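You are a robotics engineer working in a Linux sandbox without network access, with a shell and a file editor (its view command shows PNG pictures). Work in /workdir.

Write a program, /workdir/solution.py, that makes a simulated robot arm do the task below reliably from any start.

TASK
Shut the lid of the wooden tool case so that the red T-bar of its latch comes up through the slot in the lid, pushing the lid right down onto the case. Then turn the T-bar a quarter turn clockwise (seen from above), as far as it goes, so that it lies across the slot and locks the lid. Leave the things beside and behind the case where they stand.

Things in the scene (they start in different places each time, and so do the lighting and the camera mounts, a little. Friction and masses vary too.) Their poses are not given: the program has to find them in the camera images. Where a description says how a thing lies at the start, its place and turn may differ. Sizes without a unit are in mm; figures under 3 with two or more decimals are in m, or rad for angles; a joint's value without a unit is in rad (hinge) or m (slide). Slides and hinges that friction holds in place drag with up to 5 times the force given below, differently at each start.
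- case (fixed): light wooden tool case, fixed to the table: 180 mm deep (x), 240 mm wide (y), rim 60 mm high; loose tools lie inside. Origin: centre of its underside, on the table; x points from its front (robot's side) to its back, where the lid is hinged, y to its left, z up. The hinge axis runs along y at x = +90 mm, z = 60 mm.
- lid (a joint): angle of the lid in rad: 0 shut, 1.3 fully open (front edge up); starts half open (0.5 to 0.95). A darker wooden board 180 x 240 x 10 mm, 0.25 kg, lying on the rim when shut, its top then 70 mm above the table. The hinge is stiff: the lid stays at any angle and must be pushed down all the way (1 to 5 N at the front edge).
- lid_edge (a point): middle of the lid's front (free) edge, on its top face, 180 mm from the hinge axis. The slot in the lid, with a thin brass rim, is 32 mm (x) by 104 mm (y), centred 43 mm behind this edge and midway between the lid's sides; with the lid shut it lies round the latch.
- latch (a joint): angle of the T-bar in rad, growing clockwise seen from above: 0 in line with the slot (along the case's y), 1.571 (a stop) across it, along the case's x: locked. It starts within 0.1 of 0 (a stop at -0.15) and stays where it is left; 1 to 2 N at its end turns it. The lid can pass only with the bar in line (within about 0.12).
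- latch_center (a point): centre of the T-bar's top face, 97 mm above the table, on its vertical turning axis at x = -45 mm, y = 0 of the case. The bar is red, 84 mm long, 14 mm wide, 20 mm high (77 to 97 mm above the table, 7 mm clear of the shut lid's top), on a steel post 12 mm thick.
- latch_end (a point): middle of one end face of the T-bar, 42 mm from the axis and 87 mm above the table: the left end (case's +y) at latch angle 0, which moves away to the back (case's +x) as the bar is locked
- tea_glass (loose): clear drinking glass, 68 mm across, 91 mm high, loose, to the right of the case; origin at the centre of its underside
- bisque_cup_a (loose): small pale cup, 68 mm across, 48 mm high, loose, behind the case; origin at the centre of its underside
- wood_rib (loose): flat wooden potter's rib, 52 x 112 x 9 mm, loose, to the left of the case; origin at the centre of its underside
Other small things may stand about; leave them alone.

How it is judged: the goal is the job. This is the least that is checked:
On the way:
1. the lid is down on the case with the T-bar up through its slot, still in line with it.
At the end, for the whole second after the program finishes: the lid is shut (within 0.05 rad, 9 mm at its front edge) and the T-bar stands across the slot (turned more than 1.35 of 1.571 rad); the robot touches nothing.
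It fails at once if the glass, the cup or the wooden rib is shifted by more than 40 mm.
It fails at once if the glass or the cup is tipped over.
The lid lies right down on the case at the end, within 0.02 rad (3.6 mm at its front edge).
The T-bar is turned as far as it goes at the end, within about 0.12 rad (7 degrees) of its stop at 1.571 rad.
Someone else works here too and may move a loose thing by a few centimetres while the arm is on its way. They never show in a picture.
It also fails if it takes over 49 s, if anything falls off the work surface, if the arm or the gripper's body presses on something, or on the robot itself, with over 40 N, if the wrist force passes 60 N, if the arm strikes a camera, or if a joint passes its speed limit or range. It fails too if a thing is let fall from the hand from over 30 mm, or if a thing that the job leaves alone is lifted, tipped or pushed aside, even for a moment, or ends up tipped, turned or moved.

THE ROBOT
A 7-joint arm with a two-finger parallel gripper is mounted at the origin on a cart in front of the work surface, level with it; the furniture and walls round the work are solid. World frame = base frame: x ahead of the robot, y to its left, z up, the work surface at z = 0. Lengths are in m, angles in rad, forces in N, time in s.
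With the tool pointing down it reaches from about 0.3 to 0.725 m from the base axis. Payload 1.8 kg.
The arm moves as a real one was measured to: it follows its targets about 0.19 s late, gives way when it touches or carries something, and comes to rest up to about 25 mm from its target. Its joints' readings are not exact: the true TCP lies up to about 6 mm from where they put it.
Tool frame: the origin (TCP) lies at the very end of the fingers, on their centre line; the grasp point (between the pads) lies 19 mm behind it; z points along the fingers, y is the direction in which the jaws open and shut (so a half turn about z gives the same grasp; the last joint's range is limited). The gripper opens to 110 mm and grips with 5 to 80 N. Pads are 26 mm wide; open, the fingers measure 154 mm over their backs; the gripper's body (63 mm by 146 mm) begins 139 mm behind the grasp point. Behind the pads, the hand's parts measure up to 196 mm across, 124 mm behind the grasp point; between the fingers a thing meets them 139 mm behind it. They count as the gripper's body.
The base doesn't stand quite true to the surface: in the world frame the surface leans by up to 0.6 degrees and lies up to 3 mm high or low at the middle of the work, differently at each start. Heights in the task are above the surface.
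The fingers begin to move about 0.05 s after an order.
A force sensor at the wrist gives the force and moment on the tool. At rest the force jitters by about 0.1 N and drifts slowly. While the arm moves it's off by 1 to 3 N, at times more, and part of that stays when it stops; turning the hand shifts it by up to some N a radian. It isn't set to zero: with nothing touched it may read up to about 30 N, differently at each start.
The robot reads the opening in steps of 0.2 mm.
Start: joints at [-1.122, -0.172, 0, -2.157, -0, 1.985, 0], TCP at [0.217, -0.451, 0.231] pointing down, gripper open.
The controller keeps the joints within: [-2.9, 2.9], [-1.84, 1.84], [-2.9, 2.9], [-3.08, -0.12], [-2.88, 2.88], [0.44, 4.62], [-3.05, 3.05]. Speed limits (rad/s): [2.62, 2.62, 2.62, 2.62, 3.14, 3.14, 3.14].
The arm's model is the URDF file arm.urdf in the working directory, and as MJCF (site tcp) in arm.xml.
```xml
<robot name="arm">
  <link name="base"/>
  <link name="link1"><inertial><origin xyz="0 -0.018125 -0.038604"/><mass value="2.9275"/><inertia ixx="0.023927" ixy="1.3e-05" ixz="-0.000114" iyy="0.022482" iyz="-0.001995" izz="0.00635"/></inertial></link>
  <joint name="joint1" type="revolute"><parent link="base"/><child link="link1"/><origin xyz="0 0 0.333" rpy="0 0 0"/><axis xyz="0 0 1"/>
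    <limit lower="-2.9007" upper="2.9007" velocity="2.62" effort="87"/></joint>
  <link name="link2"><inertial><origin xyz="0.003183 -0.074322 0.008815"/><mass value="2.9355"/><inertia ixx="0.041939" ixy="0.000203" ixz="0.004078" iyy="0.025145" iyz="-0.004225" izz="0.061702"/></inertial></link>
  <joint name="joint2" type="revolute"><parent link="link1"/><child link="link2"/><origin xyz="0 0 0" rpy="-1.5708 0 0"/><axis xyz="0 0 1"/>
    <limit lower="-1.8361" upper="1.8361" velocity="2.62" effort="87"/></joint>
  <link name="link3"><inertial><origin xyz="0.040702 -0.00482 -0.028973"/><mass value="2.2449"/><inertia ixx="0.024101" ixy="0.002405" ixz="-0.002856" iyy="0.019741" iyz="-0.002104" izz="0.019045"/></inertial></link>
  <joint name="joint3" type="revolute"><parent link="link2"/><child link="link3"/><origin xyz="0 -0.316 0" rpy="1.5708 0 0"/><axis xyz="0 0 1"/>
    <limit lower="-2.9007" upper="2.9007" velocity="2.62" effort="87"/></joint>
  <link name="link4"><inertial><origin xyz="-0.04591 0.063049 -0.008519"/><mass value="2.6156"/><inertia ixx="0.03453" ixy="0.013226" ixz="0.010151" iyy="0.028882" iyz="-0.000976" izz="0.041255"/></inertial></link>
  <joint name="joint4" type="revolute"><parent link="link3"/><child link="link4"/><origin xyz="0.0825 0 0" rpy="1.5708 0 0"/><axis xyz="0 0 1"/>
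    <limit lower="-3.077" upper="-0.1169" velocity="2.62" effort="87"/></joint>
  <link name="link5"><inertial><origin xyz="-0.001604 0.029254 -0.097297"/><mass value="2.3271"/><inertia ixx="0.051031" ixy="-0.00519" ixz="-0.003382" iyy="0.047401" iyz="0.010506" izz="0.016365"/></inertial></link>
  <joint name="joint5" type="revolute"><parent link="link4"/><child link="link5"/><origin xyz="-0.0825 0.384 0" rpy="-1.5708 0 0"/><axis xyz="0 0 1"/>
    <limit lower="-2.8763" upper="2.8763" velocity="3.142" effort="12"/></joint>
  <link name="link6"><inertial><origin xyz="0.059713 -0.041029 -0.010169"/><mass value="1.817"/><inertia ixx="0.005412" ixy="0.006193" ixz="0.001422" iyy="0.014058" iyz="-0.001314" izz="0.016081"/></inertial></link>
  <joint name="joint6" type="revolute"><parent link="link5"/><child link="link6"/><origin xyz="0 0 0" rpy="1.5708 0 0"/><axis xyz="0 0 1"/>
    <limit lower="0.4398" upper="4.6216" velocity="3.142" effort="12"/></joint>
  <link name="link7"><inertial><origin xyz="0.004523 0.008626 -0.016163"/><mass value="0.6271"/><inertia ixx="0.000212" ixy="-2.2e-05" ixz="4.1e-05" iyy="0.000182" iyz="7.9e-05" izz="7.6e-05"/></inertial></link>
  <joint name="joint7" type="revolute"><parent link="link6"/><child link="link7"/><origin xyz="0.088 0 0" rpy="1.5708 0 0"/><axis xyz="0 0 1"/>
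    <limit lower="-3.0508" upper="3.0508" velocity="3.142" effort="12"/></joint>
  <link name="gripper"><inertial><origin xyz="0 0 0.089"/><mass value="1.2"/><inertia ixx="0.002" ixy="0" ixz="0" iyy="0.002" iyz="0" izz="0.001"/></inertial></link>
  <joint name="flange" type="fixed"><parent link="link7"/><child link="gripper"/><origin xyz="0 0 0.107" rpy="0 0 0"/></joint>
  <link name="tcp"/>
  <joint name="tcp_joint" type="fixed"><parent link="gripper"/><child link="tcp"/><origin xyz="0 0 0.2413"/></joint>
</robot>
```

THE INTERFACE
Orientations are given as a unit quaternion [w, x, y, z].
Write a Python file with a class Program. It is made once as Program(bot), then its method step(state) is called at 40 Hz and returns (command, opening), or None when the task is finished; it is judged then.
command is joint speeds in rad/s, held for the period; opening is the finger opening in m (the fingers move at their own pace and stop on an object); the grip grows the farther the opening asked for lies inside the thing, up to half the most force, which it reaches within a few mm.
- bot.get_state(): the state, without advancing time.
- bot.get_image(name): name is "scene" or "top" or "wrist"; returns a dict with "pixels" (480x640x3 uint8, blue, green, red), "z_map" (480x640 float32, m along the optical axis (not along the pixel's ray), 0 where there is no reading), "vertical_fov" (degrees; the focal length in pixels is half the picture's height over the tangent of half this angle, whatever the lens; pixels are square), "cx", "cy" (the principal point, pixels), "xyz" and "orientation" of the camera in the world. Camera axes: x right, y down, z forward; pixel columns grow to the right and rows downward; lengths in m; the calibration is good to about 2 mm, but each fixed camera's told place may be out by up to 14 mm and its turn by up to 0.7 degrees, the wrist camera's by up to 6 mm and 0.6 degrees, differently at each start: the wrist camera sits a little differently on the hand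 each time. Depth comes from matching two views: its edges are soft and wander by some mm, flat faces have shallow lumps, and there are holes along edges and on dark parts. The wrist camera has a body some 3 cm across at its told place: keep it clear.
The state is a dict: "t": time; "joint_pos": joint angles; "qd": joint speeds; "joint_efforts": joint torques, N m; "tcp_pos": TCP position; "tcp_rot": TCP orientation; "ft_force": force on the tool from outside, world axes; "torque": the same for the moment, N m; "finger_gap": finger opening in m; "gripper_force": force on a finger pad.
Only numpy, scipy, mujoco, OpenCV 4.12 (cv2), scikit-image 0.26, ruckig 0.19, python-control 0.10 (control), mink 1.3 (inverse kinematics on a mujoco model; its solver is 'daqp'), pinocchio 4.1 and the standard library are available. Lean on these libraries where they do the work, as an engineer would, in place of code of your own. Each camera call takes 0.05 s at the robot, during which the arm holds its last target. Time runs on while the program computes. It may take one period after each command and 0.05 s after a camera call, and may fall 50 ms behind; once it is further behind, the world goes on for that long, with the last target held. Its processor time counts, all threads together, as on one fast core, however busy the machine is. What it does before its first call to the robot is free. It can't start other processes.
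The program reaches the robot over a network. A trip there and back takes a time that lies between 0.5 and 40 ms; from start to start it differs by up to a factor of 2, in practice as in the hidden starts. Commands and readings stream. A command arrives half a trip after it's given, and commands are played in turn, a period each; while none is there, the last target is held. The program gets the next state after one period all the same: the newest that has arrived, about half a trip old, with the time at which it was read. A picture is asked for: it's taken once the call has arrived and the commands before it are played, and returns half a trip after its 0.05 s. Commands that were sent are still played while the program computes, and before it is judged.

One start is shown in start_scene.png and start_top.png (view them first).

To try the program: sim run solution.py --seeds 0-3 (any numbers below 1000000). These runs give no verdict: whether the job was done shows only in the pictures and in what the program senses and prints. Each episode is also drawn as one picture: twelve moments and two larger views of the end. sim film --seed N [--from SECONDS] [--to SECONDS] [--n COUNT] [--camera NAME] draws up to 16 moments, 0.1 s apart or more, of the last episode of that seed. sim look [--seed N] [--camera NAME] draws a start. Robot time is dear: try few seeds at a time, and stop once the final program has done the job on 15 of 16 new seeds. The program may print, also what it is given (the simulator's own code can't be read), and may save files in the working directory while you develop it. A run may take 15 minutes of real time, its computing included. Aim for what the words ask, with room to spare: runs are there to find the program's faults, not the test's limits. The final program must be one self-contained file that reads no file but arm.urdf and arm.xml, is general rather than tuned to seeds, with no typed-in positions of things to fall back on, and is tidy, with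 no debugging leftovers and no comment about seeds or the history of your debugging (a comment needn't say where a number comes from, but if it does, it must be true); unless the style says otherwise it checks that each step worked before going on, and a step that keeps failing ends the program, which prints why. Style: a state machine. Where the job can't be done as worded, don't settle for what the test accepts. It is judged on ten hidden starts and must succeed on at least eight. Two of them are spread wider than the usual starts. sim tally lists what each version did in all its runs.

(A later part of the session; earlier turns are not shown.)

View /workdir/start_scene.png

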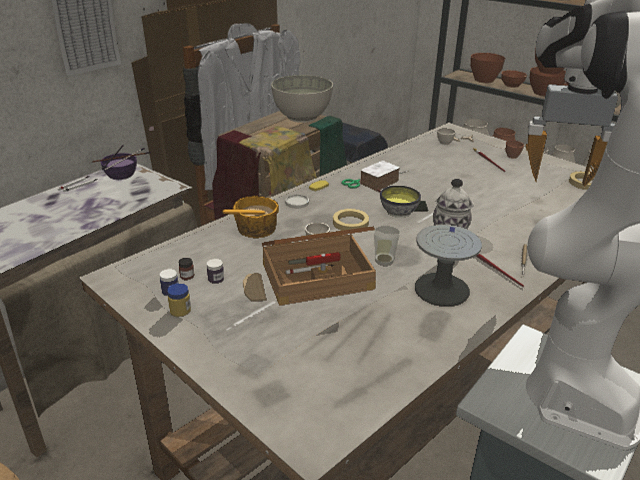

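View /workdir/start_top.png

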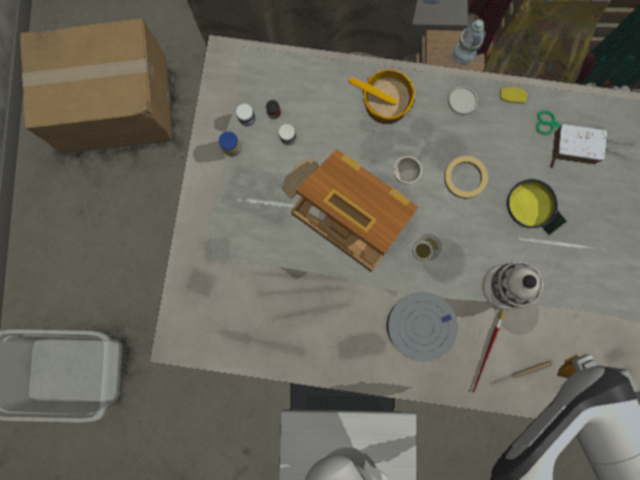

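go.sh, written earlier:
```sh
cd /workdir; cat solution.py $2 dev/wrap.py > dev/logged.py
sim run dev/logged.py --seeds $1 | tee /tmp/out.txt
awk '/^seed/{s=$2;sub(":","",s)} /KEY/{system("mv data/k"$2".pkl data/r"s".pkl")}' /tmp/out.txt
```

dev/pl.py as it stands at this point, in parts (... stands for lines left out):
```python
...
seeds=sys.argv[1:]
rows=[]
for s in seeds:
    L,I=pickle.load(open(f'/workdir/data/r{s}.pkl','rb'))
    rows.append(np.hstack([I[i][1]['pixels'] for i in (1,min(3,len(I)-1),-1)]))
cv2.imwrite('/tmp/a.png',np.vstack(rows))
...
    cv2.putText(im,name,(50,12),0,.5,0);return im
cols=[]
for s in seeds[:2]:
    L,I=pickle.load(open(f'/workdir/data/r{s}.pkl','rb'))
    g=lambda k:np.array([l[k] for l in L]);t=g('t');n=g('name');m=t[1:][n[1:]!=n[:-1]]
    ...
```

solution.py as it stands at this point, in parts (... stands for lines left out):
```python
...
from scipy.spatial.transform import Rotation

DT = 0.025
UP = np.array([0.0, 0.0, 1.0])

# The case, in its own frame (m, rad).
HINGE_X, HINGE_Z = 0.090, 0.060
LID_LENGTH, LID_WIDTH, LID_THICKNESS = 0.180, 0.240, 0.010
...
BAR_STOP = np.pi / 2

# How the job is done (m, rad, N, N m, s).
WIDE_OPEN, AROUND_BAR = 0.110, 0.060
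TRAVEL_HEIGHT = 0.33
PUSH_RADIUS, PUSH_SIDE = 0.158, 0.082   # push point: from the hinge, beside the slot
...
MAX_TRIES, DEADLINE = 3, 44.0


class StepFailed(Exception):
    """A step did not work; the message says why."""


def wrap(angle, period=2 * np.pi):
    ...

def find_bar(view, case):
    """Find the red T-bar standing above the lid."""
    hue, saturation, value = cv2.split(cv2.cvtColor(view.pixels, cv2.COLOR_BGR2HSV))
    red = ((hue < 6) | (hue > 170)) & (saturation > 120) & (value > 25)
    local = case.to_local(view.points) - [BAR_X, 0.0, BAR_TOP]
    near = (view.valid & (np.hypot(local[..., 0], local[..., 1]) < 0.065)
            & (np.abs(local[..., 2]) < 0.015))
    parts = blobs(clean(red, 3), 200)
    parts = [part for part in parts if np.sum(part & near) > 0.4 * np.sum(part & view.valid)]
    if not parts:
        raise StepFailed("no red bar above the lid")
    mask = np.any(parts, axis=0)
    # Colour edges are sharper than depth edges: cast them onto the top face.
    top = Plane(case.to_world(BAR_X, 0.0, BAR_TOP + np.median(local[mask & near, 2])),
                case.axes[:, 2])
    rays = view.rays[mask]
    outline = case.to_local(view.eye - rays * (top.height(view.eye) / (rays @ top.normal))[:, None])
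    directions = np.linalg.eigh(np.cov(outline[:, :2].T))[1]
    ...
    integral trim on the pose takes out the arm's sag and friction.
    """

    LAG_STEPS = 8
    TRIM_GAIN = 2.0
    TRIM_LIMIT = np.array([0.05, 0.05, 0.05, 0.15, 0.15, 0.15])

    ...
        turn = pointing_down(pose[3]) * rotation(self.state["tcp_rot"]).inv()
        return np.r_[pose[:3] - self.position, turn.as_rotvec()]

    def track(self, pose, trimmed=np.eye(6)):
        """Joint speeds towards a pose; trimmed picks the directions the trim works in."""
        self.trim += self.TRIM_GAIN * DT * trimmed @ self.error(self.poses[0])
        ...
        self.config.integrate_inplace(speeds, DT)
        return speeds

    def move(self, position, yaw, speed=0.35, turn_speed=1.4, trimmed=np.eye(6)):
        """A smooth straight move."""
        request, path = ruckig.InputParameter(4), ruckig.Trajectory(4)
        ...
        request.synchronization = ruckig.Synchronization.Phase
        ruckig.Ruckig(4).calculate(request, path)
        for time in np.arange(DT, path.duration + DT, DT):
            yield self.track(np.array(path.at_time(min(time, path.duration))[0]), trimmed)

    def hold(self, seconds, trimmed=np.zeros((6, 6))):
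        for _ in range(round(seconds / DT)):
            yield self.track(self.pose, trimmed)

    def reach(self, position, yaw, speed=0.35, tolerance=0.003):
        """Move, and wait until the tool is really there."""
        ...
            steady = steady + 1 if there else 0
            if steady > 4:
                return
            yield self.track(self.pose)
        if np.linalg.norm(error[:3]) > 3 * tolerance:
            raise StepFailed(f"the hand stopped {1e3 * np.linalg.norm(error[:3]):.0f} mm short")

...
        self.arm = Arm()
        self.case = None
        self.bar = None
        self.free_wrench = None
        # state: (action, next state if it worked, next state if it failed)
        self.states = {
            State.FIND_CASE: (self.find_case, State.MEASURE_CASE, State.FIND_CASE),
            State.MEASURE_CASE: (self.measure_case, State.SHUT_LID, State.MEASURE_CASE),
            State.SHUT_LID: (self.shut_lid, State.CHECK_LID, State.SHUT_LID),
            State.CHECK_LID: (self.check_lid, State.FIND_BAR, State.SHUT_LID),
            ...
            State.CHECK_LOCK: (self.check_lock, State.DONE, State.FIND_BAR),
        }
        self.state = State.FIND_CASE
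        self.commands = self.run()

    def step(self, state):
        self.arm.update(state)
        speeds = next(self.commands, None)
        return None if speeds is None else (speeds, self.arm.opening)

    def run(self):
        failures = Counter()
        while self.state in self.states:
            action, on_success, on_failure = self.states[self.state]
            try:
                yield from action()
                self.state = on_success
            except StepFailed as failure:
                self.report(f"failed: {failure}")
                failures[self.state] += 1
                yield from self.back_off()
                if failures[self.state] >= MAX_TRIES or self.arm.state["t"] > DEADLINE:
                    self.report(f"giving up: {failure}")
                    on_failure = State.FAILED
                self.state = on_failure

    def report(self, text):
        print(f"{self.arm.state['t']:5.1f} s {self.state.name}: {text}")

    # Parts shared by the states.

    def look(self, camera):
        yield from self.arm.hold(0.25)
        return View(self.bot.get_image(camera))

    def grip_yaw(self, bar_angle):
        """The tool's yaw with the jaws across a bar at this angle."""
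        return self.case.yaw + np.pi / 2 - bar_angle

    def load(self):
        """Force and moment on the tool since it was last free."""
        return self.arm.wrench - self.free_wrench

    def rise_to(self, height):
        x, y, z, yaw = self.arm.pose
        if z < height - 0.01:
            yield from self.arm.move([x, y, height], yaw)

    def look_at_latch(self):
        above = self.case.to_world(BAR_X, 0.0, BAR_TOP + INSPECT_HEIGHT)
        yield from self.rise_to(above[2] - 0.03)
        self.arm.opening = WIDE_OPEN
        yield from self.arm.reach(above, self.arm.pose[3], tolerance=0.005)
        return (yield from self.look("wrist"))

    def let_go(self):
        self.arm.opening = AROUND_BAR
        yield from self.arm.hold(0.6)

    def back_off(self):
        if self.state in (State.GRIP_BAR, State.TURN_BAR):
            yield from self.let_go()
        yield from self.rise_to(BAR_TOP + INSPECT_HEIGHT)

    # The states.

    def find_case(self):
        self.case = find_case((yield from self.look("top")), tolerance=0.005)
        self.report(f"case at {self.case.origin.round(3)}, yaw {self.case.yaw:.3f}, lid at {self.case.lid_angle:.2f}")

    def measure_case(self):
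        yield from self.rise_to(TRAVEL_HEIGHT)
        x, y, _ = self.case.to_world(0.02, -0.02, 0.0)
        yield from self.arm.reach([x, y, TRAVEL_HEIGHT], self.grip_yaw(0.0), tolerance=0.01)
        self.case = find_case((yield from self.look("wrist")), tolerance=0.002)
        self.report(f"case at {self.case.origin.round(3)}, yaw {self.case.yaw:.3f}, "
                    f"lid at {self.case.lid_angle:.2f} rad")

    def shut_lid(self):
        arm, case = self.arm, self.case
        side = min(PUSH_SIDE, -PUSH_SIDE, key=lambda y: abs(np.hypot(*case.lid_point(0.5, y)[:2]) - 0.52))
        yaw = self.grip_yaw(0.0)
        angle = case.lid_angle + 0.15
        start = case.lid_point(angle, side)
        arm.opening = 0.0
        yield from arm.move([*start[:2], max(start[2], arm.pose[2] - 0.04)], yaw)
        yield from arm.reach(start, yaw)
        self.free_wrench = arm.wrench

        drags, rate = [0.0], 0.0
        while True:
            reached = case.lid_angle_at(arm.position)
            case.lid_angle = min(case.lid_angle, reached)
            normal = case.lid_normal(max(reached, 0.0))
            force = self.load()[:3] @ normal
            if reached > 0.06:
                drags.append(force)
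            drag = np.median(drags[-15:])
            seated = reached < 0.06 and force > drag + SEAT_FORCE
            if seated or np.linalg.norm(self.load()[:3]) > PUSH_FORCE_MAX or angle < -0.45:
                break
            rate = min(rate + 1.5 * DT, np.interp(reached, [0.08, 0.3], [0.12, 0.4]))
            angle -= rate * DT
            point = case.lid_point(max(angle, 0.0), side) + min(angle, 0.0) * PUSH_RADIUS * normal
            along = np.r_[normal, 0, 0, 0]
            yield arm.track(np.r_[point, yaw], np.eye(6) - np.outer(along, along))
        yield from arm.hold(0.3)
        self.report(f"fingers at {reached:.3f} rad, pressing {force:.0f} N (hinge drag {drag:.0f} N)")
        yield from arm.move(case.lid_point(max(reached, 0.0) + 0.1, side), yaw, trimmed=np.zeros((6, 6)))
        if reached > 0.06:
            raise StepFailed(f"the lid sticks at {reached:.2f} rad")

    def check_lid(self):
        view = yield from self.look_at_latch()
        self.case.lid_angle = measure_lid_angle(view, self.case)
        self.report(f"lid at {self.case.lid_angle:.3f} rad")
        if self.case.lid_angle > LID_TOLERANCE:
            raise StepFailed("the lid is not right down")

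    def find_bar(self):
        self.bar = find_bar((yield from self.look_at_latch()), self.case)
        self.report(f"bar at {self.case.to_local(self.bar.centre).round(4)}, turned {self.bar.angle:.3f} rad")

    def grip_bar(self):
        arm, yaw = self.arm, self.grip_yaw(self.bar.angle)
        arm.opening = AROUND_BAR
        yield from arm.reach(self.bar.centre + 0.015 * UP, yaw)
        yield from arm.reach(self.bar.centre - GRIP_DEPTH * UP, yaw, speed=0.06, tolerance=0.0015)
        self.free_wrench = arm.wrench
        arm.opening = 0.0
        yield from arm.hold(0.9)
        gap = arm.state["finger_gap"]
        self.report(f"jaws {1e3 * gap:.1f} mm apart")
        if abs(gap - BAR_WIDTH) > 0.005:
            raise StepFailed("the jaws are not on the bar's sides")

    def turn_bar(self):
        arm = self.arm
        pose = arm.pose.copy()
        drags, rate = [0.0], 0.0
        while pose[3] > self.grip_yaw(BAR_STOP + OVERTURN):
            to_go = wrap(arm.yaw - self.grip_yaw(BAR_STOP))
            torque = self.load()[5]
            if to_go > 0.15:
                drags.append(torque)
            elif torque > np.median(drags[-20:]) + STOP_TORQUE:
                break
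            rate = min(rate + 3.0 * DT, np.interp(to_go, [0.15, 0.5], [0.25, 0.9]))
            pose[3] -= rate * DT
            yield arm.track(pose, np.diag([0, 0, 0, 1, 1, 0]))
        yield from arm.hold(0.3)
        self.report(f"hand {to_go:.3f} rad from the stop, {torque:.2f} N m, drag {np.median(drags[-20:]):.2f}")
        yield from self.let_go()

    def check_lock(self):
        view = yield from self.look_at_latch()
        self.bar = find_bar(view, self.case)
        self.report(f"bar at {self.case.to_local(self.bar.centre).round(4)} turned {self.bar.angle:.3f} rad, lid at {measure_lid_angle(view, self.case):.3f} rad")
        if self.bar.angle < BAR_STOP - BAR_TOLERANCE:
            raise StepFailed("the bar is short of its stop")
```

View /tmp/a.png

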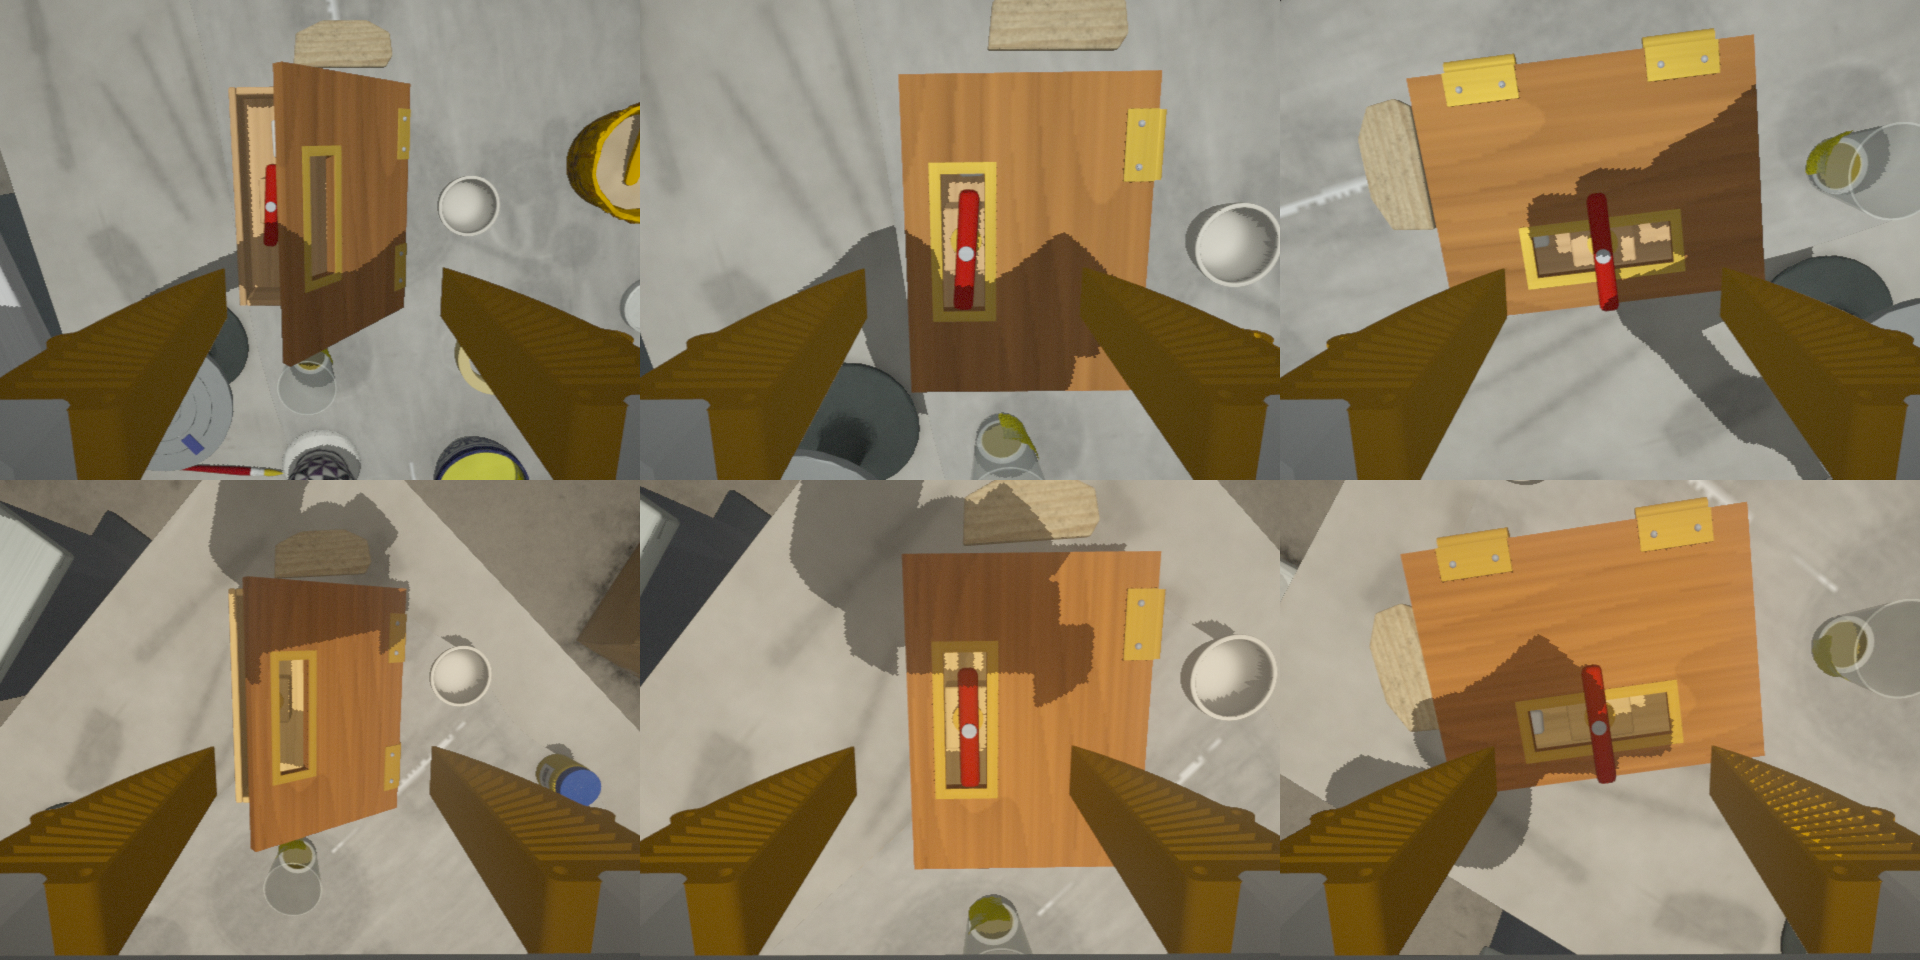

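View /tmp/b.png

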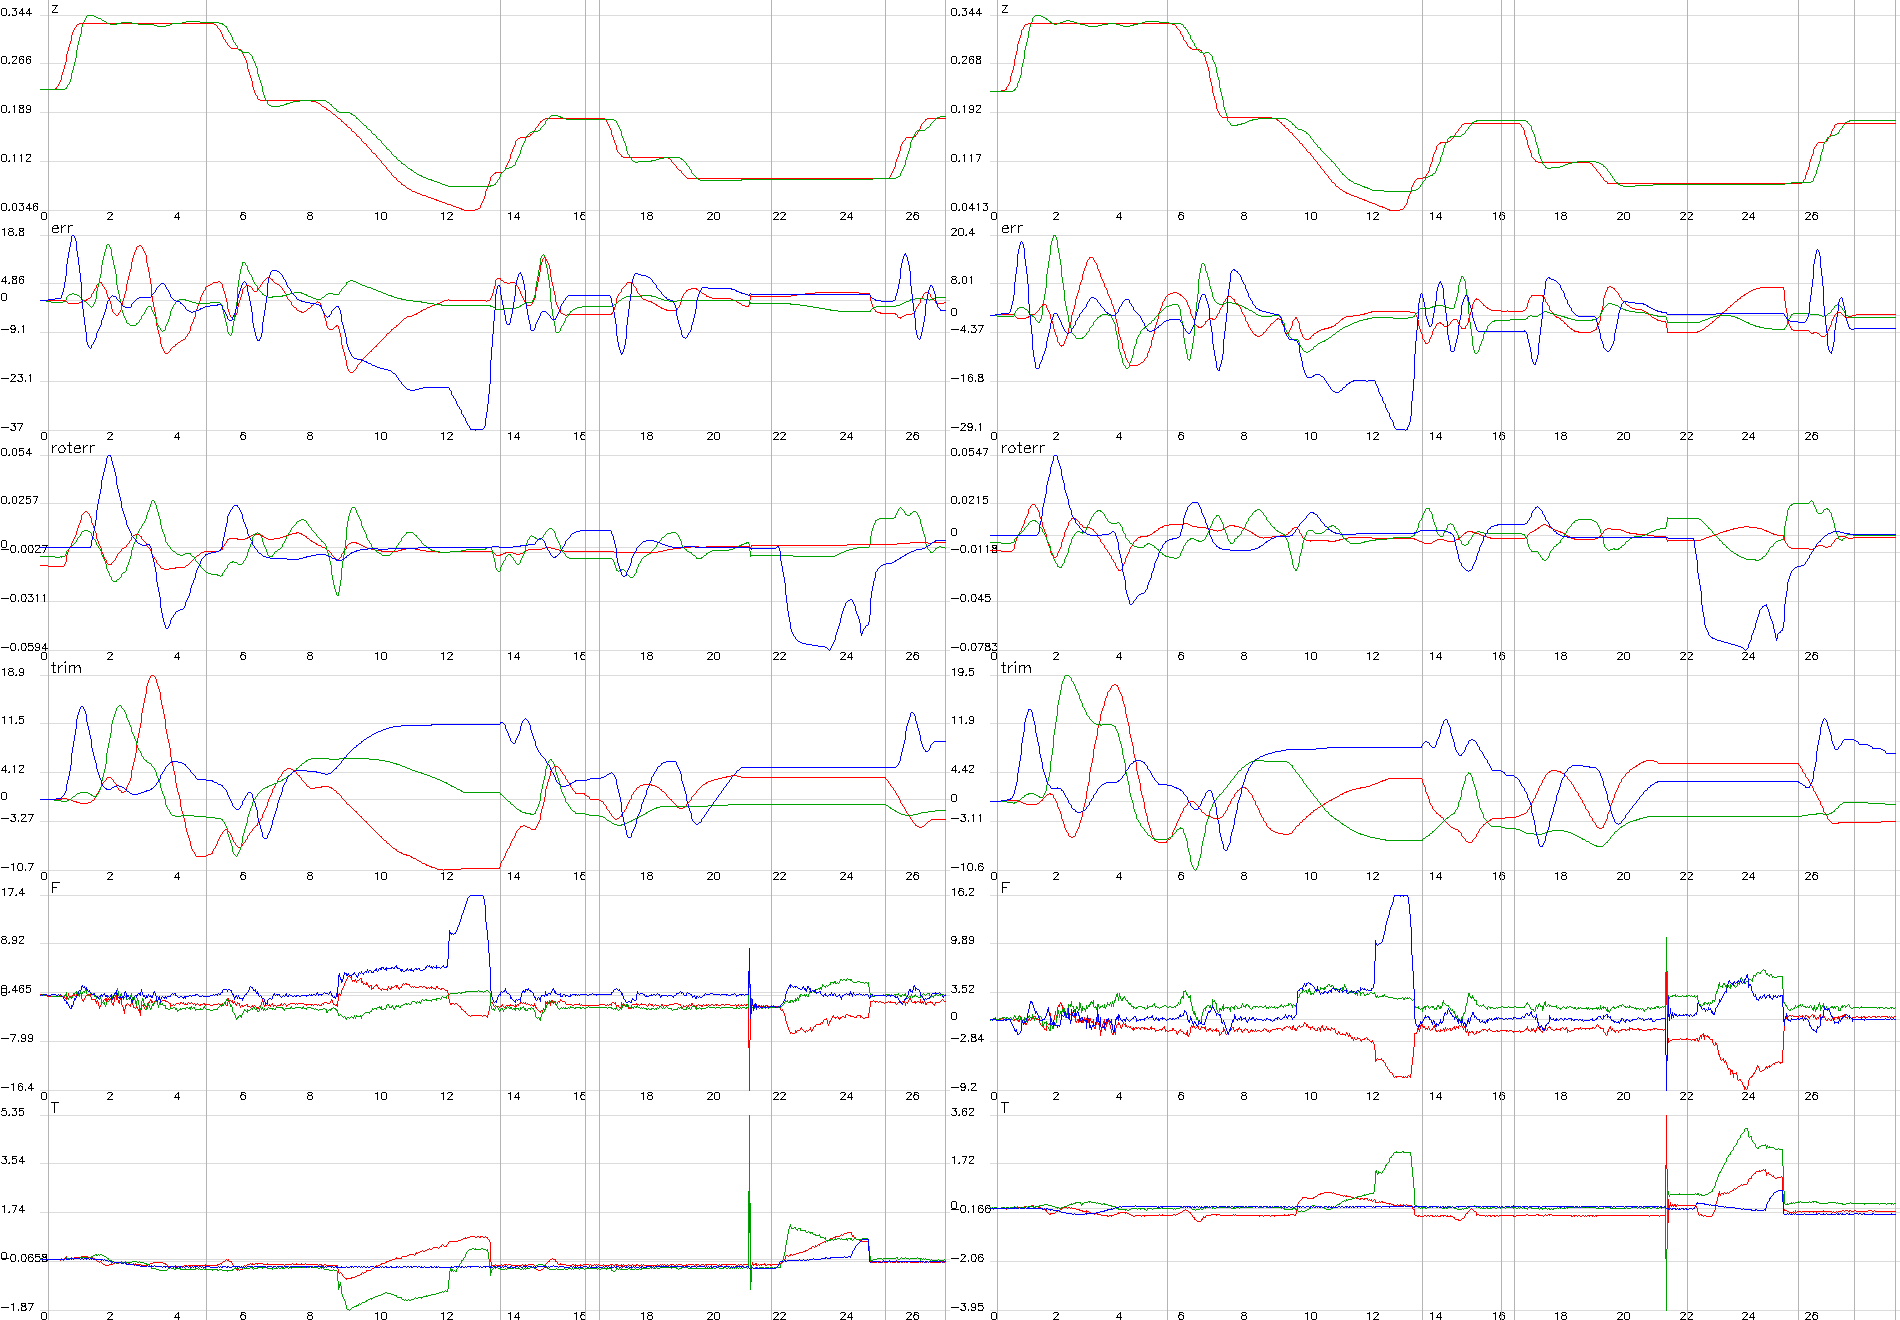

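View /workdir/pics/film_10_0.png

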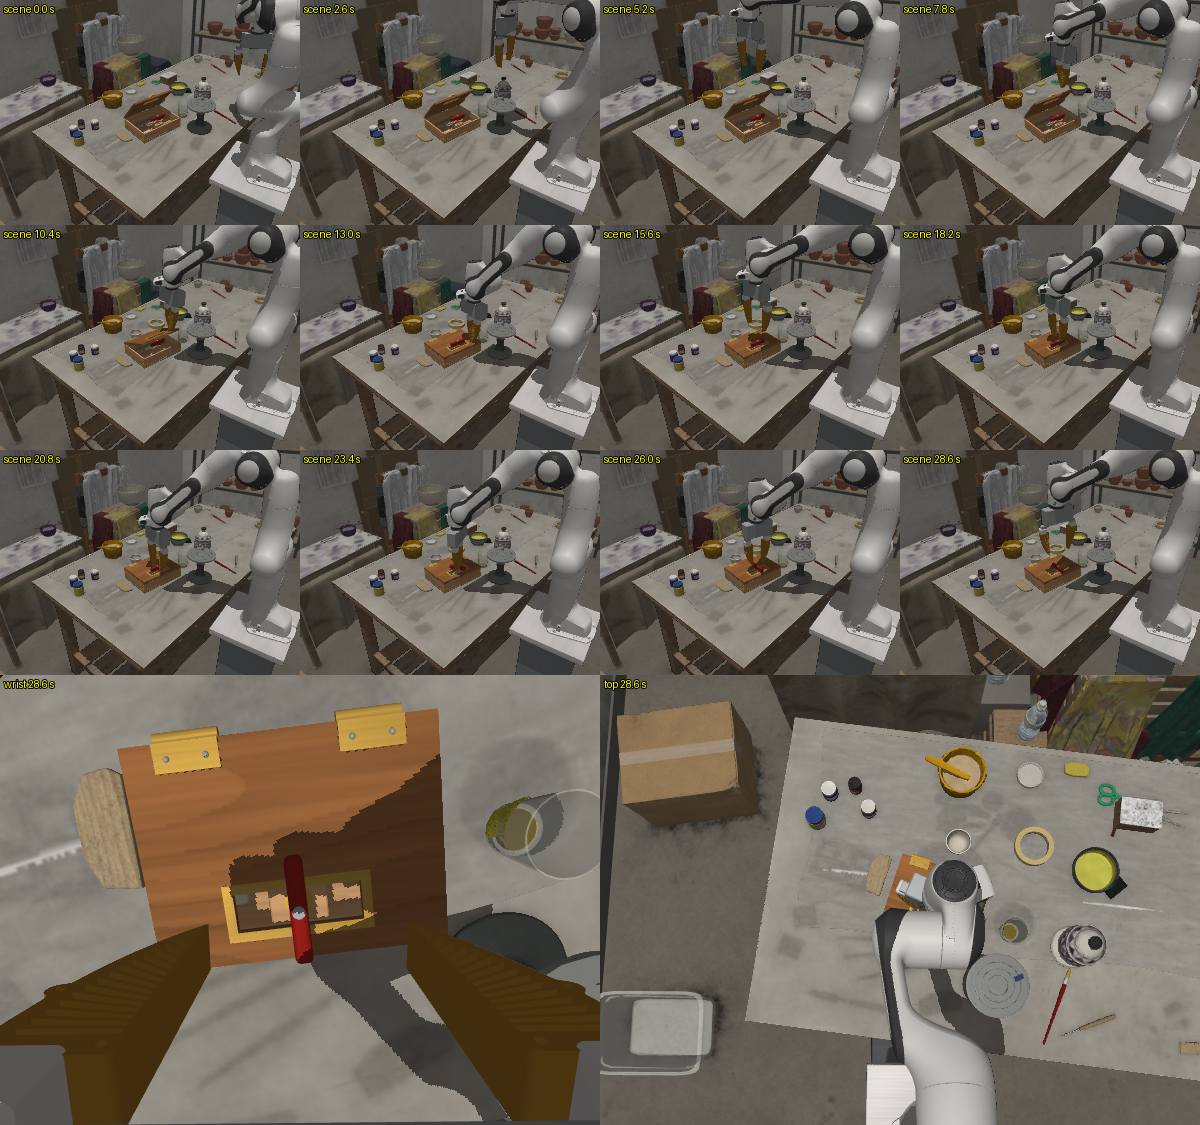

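```bash
cd /workdir; cat > /tmp/ed.py <<'E'
s=open('solution.py').read()
def rep(a,b):
    global s
    assert s.count(a)==1,a
    s=s.replace(a,b)
def between(a,b,new):
    global s
    i=s.index(a);j=s.index(b,i) if b else len(s)
    s=s[:i]+new+s[j:]
between("WIDE_OPEN, AROUND_BAR =","\n\nclass StepFailed",'''WIDE_OPEN, AROUND_BAR = 0.110, 0.050    # finger openings
TRAVEL_HEIGHT = 0.33
EASY_REACH = 0.62                       # from the base axis
PUSH_RADIUS, PUSH_SIDE = 0.158, 0.085   # push point: from the hinge, from the middle
NEARLY_SHUT = 0.12                      # lid angle below which resistance means the rim
SEAT_FORCE = 10.0                       # on top of the hinge's drag
PUSH_FORCE_MAX, PUSH_LEAD_MAX = 42.0, 0.10
INSPECT_HEIGHT = 0.085                  # fingertips above the bar's top
GRIP_CLEARANCE = 0.008                  # fingertips above the shut lid
STOP_TORQUE = 0.35                      # on top of the latch's drag
OVERTURN = 0.25                         # the most the hand is asked past the stop
LID_TOLERANCE, BAR_TOLERANCE = 0.012, 0.06
MAX_TRIES, DEADLINE = 3, 45.0
''')
between("    hue, saturation, value =","    parts = blobs(clean(red",'''    local = case.to_local(view.points) - [BAR_X, 0.0, BAR_TOP]
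    around = view.valid & (np.hypot(local[..., 0], local[..., 1]) < 0.065)
    near = around & (np.abs(local[..., 2]) < 0.012)
    on_lid = around & (np.abs(local[..., 2] + BAR_TOP - LID_TOP) < 0.012)
    if min(near.sum(), on_lid.sum()) < 200:
        raise StepFailed("nothing stands above the lid")
    # The light's colour varies, so red means nearer in hue to the bar than to the wood.
    hue, saturation, _ = cv2.split(cv2.cvtColor(view.pixels, cv2.COLOR_BGR2HSV))
    hue = wrap(hue.astype(float), 180)
    bar_hue, wood_hue = np.median(hue[near]), np.median(hue[on_lid])
    red = (hue < (bar_hue + wood_hue) / 2) & (hue > bar_hue - 15) & (saturation > 90)
''')
rep("blobs(clean(red, 3), 200)","blobs(clean(red, 3), 100)")
rep("LAG_STEPS = 8","LAG_STEPS = 10")
rep("TRIM_GAIN = 2.0","TRIM_GAIN = 2.0")
rep('''UP = np.array([0.0, 0.0, 1.0])
''','''UP = np.array([0.0, 0.0, 1.0])
ALL_AXES, NO_AXES = np.eye(6), np.zeros((6, 6))
''')
rep("def track(self, pose, trimmed=np.eye(6)):","def track(self, pose, trimmed):")
rep("turn_speed=1.4, trimmed=np.eye(6)):","turn_speed=1.4):")
rep("[0]), trimmed)","[0]), NO_AXES)")
rep("def hold(self, seconds, trimmed=np.zeros((6, 6))):","def hold(self, seconds):")
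rep("self.track(self.pose, trimmed)\n",'''self.track(self.pose, NO_AXES)

    def move_fingers(self, opening, seconds):
        """Change the opening gradually, so that the jaws don't strike."""
        for self.opening in np.linspace(self.opening, opening, round(seconds / DT)):
            yield self.track(self.pose, NO_AXES)
        yield from self.hold(0.25)
''')
rep("for self.opening in np.linspace(self.opening, opening, round(seconds / DT)):\n","for value in np.linspace(self.opening, opening, round(seconds / DT)):\n            self.opening = value\n")
rep("yield self.track(self.pose)\n","yield self.track(self.pose, ALL_AXES)\n")
rep('''        if np.linalg.norm(error[:3]) > 3 * tolerance:''','''        if np.linalg.norm(error[:3]) > tolerance + 0.005:''')
rep('''        self.free_wrench = None
''','''        self.free_wrench = None
        self.hinge_drag = 0.0
        self.felt_lid_top = None
        self.failures = Counter()
''')
between("        self.commands = self.run()",None,'''        self.commands = self.run()

    def step(self, state):
        self.arm.update(state)
        speeds = next(self.commands, None)
        return None if speeds is None else (speeds, self.arm.opening)

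    def run(self):
        while self.state in self.states:
            action, on_success, on_failure = self.states[self.state]
            try:
                for speeds in action():
                    yield speeds
                    if self.out_of_time():
                        raise StepFailed("out of time")
                self.state = on_success
            except StepFailed as failure:
                self.failures[self.state] += 1
                give_up = self.failures[self.state] >= MAX_TRIES or self.out_of_time()
                self.report(f"{failure}; {'giving up' if give_up else 'trying again'}")
                yield from self.back_off()
                self.state = State.FAILED if give_up else on_failure

    def out_of_time(self):
        return self.arm.state["t"] > DEADLINE

    def report(self, text):
        print(f"{self.arm.state['t']:5.1f} s {self.state.name}: {text}")

    # Parts shared by the states.

    def look(self, camera):
        yield from self.arm.hold(0.25)
        return View(self.bot.get_image(camera))

    def grip_yaw(self, bar_angle):
        """The tool's yaw with the jaws across a bar at this angle."""
        return self.case.yaw + np.pi / 2 - bar_angle

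    def push_side(self):
        """Push left of the slot, away from the glass, unless that is hard to reach."""
        def stretch(y):
            return max(np.hypot(*self.case.lid_point(self.case.lid_angle, y)[:2]), EASY_REACH)
        return min(PUSH_SIDE, -PUSH_SIDE, key=stretch)

    def load(self):
        """Force and moment on the tool since it was last free."""
        return self.arm.wrench - self.free_wrench

    def rise_to(self, height):
        x, y, z, yaw = self.arm.pose
        if z < height - 0.01:
            yield from self.arm.move([x, y, height], yaw)

    def look_at_latch(self):
        above = self.case.to_world(BAR_X, 0.0, BAR_TOP + INSPECT_HEIGHT)
        yield from self.rise_to(above[2])
        yield from self.arm.move(above, self.arm.pose[3])
        if self.arm.opening < WIDE_OPEN:
            yield from self.arm.move_fingers(WIDE_OPEN, 0.3)
        return (yield from self.look("wrist"))

    def back_off(self):
        if self.state in (State.GRIP_BAR, State.TURN_BAR):
            yield from self.arm.move_fingers(AROUND_BAR, 0.3)
        yield from self.rise_to(BAR_TOP + INSPECT_HEIGHT)

    # The states.

    def find_case(self):
        self.case = find_case((yield from self.look("top")), tolerance=0.005)

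    def measure_case(self):
        yield from self.rise_to(TRAVEL_HEIGHT)
        above = self.case.to_world(0.02, -0.02, 0.0)[:2]
        above *= min(1.0, EASY_REACH / np.hypot(*above))
        yield from self.arm.reach([*above, TRAVEL_HEIGHT], self.grip_yaw(0.0), tolerance=0.01)
        self.case = find_case((yield from self.look("wrist")), tolerance=0.002)
        self.report(f"case at {self.case.origin.round(3)}, yaw {self.case.yaw:.2f}, "
                    f"lid at {self.case.lid_angle:.2f} rad")

    def shut_lid(self):
        """Push the lid along its arc until the rim pushes back."""
        arm, case = self.arm, self.case
        side, yaw = self.push_side(), self.grip_yaw(0.0)
        asked = case.lid_angle + 0.18
        start = case.lid_point(asked, side)
        arm.opening = 0.0
        yield from arm.move([*start[:2], max(start[2], arm.pose[2] - 0.04)], yaw)
        yield from arm.reach(start, yaw, tolerance=0.005)
        self.free_wrench = arm.wrench

        seat_force = SEAT_FORCE * (1 + self.failures[State.CHECK_LID])
        drags, rate = deque(maxlen=15), 0.0
        while True:
            reached = case.lid_angle_at(arm.position)
            normal = case.lid_normal(reached)
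            force = self.load()[:3] @ normal
            # The arm gives way, so the target leads the fingers, square to the lid.
            lead = (reached - asked) * PUSH_RADIUS
            if reached > NEARLY_SHUT:
                drags.append(force)
                self.hinge_drag = max(self.hinge_drag, np.median(drags))
            elif force > self.hinge_drag + seat_force:
                break
            if np.linalg.norm(self.load()[:3]) > PUSH_FORCE_MAX or lead > PUSH_LEAD_MAX:
                break
            rate = min(rate + 1.5 * DT, np.interp(reached, [0.08, 0.3], [0.14, 0.4]))
            asked -= rate * DT
            along = np.r_[normal, 0.0, 0.0, 0.0]
            yield arm.track(np.r_[case.lid_point(reached, side) - lead * normal, yaw],
                            ALL_AXES - np.outer(along, along))
        yield from arm.hold(0.3)
        self.felt_lid_top = case.to_local(arm.position)[2]
        case.lid_angle = np.clip(reached, 0.0, case.lid_angle)
        self.report(f"pressed with {force:.0f} N at {1e3 * self.felt_lid_top:.0f} mm "
                    f"(hinge drag {self.hinge_drag:.0f} N)")
        yield from arm.move(case.lid_point(case.lid_angle + 0.1, side), yaw)
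        if reached > NEARLY_SHUT:
            raise StepFailed(f"the lid sticks at {reached:.2f} rad")

    def check_lid(self):
        self.case.lid_angle = measure_lid_angle((yield from self.look_at_latch()), self.case)
        self.report(f"lid at {self.case.lid_angle:.3f} rad")
        if self.case.lid_angle > LID_TOLERANCE:
            raise StepFailed("the lid is not right down")

    def find_bar(self):
        self.bar = find_bar((yield from self.look_at_latch()), self.case)
        self.report(f"bar up through the slot, at {self.bar.angle:.3f} rad")

    def grip_bar(self):
        """Grip the bar's middle; the height comes from where the fingers felt the lid."""
        arm, yaw = self.arm, self.grip_yaw(self.bar.angle)
        x, y, _ = self.case.to_local(self.bar.centre)
        grip = self.case.to_world(x, y, self.felt_lid_top + GRIP_CLEARANCE)
        yield from arm.move_fingers(AROUND_BAR, 0.1)
        yield from arm.reach(grip + 0.035 * UP, yaw)
        yield from arm.reach(grip, yaw, speed=0.06, tolerance=0.002)
        self.free_wrench = arm.wrench
        yield from arm.move_fingers(0.0, 1.0)
        gap = arm.state["finger_gap"]
        if abs(gap - BAR_WIDTH) > 0.006:
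            raise StepFailed(f"the jaws are {1e3 * gap:.0f} mm apart, not on the bar's sides")

    def turn_bar(self):
        """Turn clockwise until the stop pushes back, then let go."""
        arm = self.arm
        pose = arm.pose.copy()
        drags, rate = deque([0.0], maxlen=20), 0.0
        while True:
            to_go = wrap(arm.yaw - self.grip_yaw(BAR_STOP))
            torque = self.load()[5]
            if to_go > 0.15:
                drags.append(torque)
            at_stop = to_go < 0.03 and torque > np.median(drags) + STOP_TORQUE
            if at_stop or pose[3] < self.grip_yaw(BAR_STOP + OVERTURN):
                break
            if np.linalg.norm(self.load()[:3]) > PUSH_FORCE_MAX:
                raise StepFailed("the hand binds on the bar")
            rate = min(rate + 3.0 * DT, np.interp(to_go, [0.15, 0.5], [0.25, 0.9]))
            pose[3] -= rate * DT
            yield arm.track(pose, NO_AXES)
        yield from arm.hold(0.3)
        self.report(f"{'felt' if at_stop else 'did not feel'} the stop, "
                    f"hand at {BAR_STOP - to_go:.2f} rad, {torque:.2f} N m")
        yield from arm.move_fingers(AROUND_BAR, 0.5)

    def check_lock(self):
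        view = yield from self.look_at_latch()
        self.bar = find_bar(view, self.case)
        if self.bar.angle < BAR_STOP - BAR_TOLERANCE:
            raise StepFailed(f"the bar is short of its stop, at {self.bar.angle:.2f} rad")
        self.report(f"locked: bar at {self.bar.angle:.3f} rad, "
                    f"lid at {measure_lid_angle(view, self.case):.3f} rad")
''')
open('solution.py','w').write(s)
E
python3 /tmp/ed.py; python3 -c "
import solution as S,pickle
for s in (0,1):
    L,I=pickle.load(open(f'data/r{s}.pkl','rb'))
    c=S.find_case(S.View(I[1][1]),.002)
    for n,im,_ in I[2:]: print(S.find_bar(S.View(im),c))
" && bash dev/go.sh 2-6 && python3 dev/pl.py 2 6 5
```

View /tmp/b.png

```text
Bar(centre=array([ 0.52500926, -0.0090472 ,  0.1034741 ]), angle=np.float64(0.06451618569121642))
Bar(centre=array([ 0.5248733 , -0.00901628,  0.10340146]), angle=np.float64(0.06414447750284458))
Bar(centre=array([ 0.52354959, -0.00782431,  0.10348726]), angle=np.float64(1.5686098848668104))
Bar(centre=array([0.45043335, 0.16879787, 0.10040548]), angle=np.float64(-0.017698438856293075))
Bar(centre=array([0.45043548, 0.16872647, 0.10038275]), angle=np.float64(-0.01824392500044203))
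Bar(centre=array([0.45078601, 0.17528936, 0.10036719]), angle=np.float64(1.5680629400278443))
Bar(centre=array([0.45082934, 0.17532192, 0.10035523]), angle=np.float64(1.5692272332117172))
Bar(centre=array([0.45077563, 0.17531003, 0.10029285]), angle=np.float64(1.5674728789638008))
Bar(centre=array([0.45085179, 0.17531325, 0.10041507]), angle=np.float64(1.568180880789492))
seed 2: ran (25.57 s, 0.07 s of it while the program computed)
  peaks (forces smoothed over 0.04 s; joint_speed as a share of its limit): {'wrist_N': 18.8, 'joint_speed': 0.3}
  printed:
      4.2 s MEASURE_CASE: case at [0.603 0.045 0.001], yaw -0.33, lid at 0.77 rad
     10.7 s SHUT_LID: pressed with 16 N at 69 mm (hinge drag 6 N)
     13.9 s CHECK_LID: lid at 0.001 rad
     14.2 s FIND_BAR: bar up through the slot, at 0.033 rad
     21.5 s TURN_BAR: felt the stop, hand at 1.60 rad, 0.65 N m
     24.2 s CHECK_LOCK: locked: bar at 1.574 rad, lid at 0.001 rad
    KEY 951021
seed 3: ran (26.29 s, 0.07 s of it while the program computed)
  peaks (forces smoothed over 0.04 s; joint_speed as a share of its limit): {'wrist_N': 19.24, 'joint_speed': 0.29}
  printed:
      4.4 s MEASURE_CASE: case at [0.484 0.098 0.002], yaw -0.05, lid at 0.54 rad
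     10.6 s SHUT_LID: pressed with 16 N at 66 mm (hinge drag 6 N)
     13.8 s CHECK_LID: lid at 0.000 rad
     14.1 s FIND_BAR: bar up through the slot, at -0.011 rad
     22.2 s TURN_BAR: felt the stop, hand at 1.59 rad, 0.51 N m
     24.9 s CHECK_LOCK: locked: bar at 1.570 rad, lid at 0.001 rad
    KEY 186829
seed 4: ran (25.93 s, 0.07 s of it while the program computed)
  peaks (forces smoothed over 0.04 s; joint_speed as a share of its limit): {'wrist_N': 16.43, 'joint_speed': 0.35}
  printed:
      4.4 s MEASURE_CASE: case at [ 0.565  0.205 -0.002], yaw -0.13, lid at 0.77 rad
     10.8 s SHUT_LID: pressed with 13 N at 75 mm (hinge drag 3 N)
     14.0 s CHECK_LID: lid at 0.001 rad
     14.4 s FIND_BAR: bar up through the slot, at -0.023 rad
     21.8 s TURN_BAR: felt the stop, hand at 1.60 rad, 0.62 N m
     24.5 s CHECK_LOCK: locked: bar at 1.572 rad, lid at 0.001 rad
    KEY 105849
seed 5: ran (25.44 s)
  peaks (forces smoothed over 0.04 s; joint_speed as a share of its limit): {'wrist_N': 19.24, 'joint_speed': 0.33}
  printed:
      4.3 s MEASURE_CASE: case at [0.495 0.16  0.001], yaw -0.17, lid at 0.53 rad
     10.3 s SHUT_LID: pressed with 17 N at 70 mm (hinge drag 6 N)
     13.5 s CHECK_LID: lid at 0.001 rad
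     13.9 s FIND_BAR: bar up through the slot, at -0.021 rad
     21.4 s TURN_BAR: felt the stop, hand at 1.63 rad, 0.21 N m
     24.1 s CHECK_LOCK: locked: bar at 1.569 rad, lid at 0.000 rad
    KEY 985352
seed 6: ran (26.75 s)
  peaks (forces smoothed over 0.04 s; joint_speed as a share of its limit): {'wrist_N': 19.76, 'joint_speed': 0.29}
  printed:
      4.5 s MEASURE_CASE: case at [0.541 0.045 0.009], yaw 0.19, lid at 0.94 rad
     11.7 s SHUT_LID: pressed with 16 N at 64 mm (hinge drag 6 N)
     14.9 s CHECK_LID: lid at 0.001 rad
     15.2 s FIND_BAR: bar up through the slot, at 0.019 rad
     22.7 s TURN_BAR: felt the stop, hand at 1.62 rad, -0.39 N m
     25.4 s CHECK_LOCK: locked: bar at 1.568 rad, lid at 0.001 rad
    KEY 431061
seed 2 drawn, picture: /workdir/pics/film_15_2.png
seed 3 drawn, picture: /workdir/pics/film_15_3.png
seed 4 drawn, picture: /workdir/pics/film_15_4.png
seed 5 drawn, picture: /workdir/pics/film_15_5.png
seed 6 drawn, picture: /workdir/pics/film_15_6.png
5 run
```

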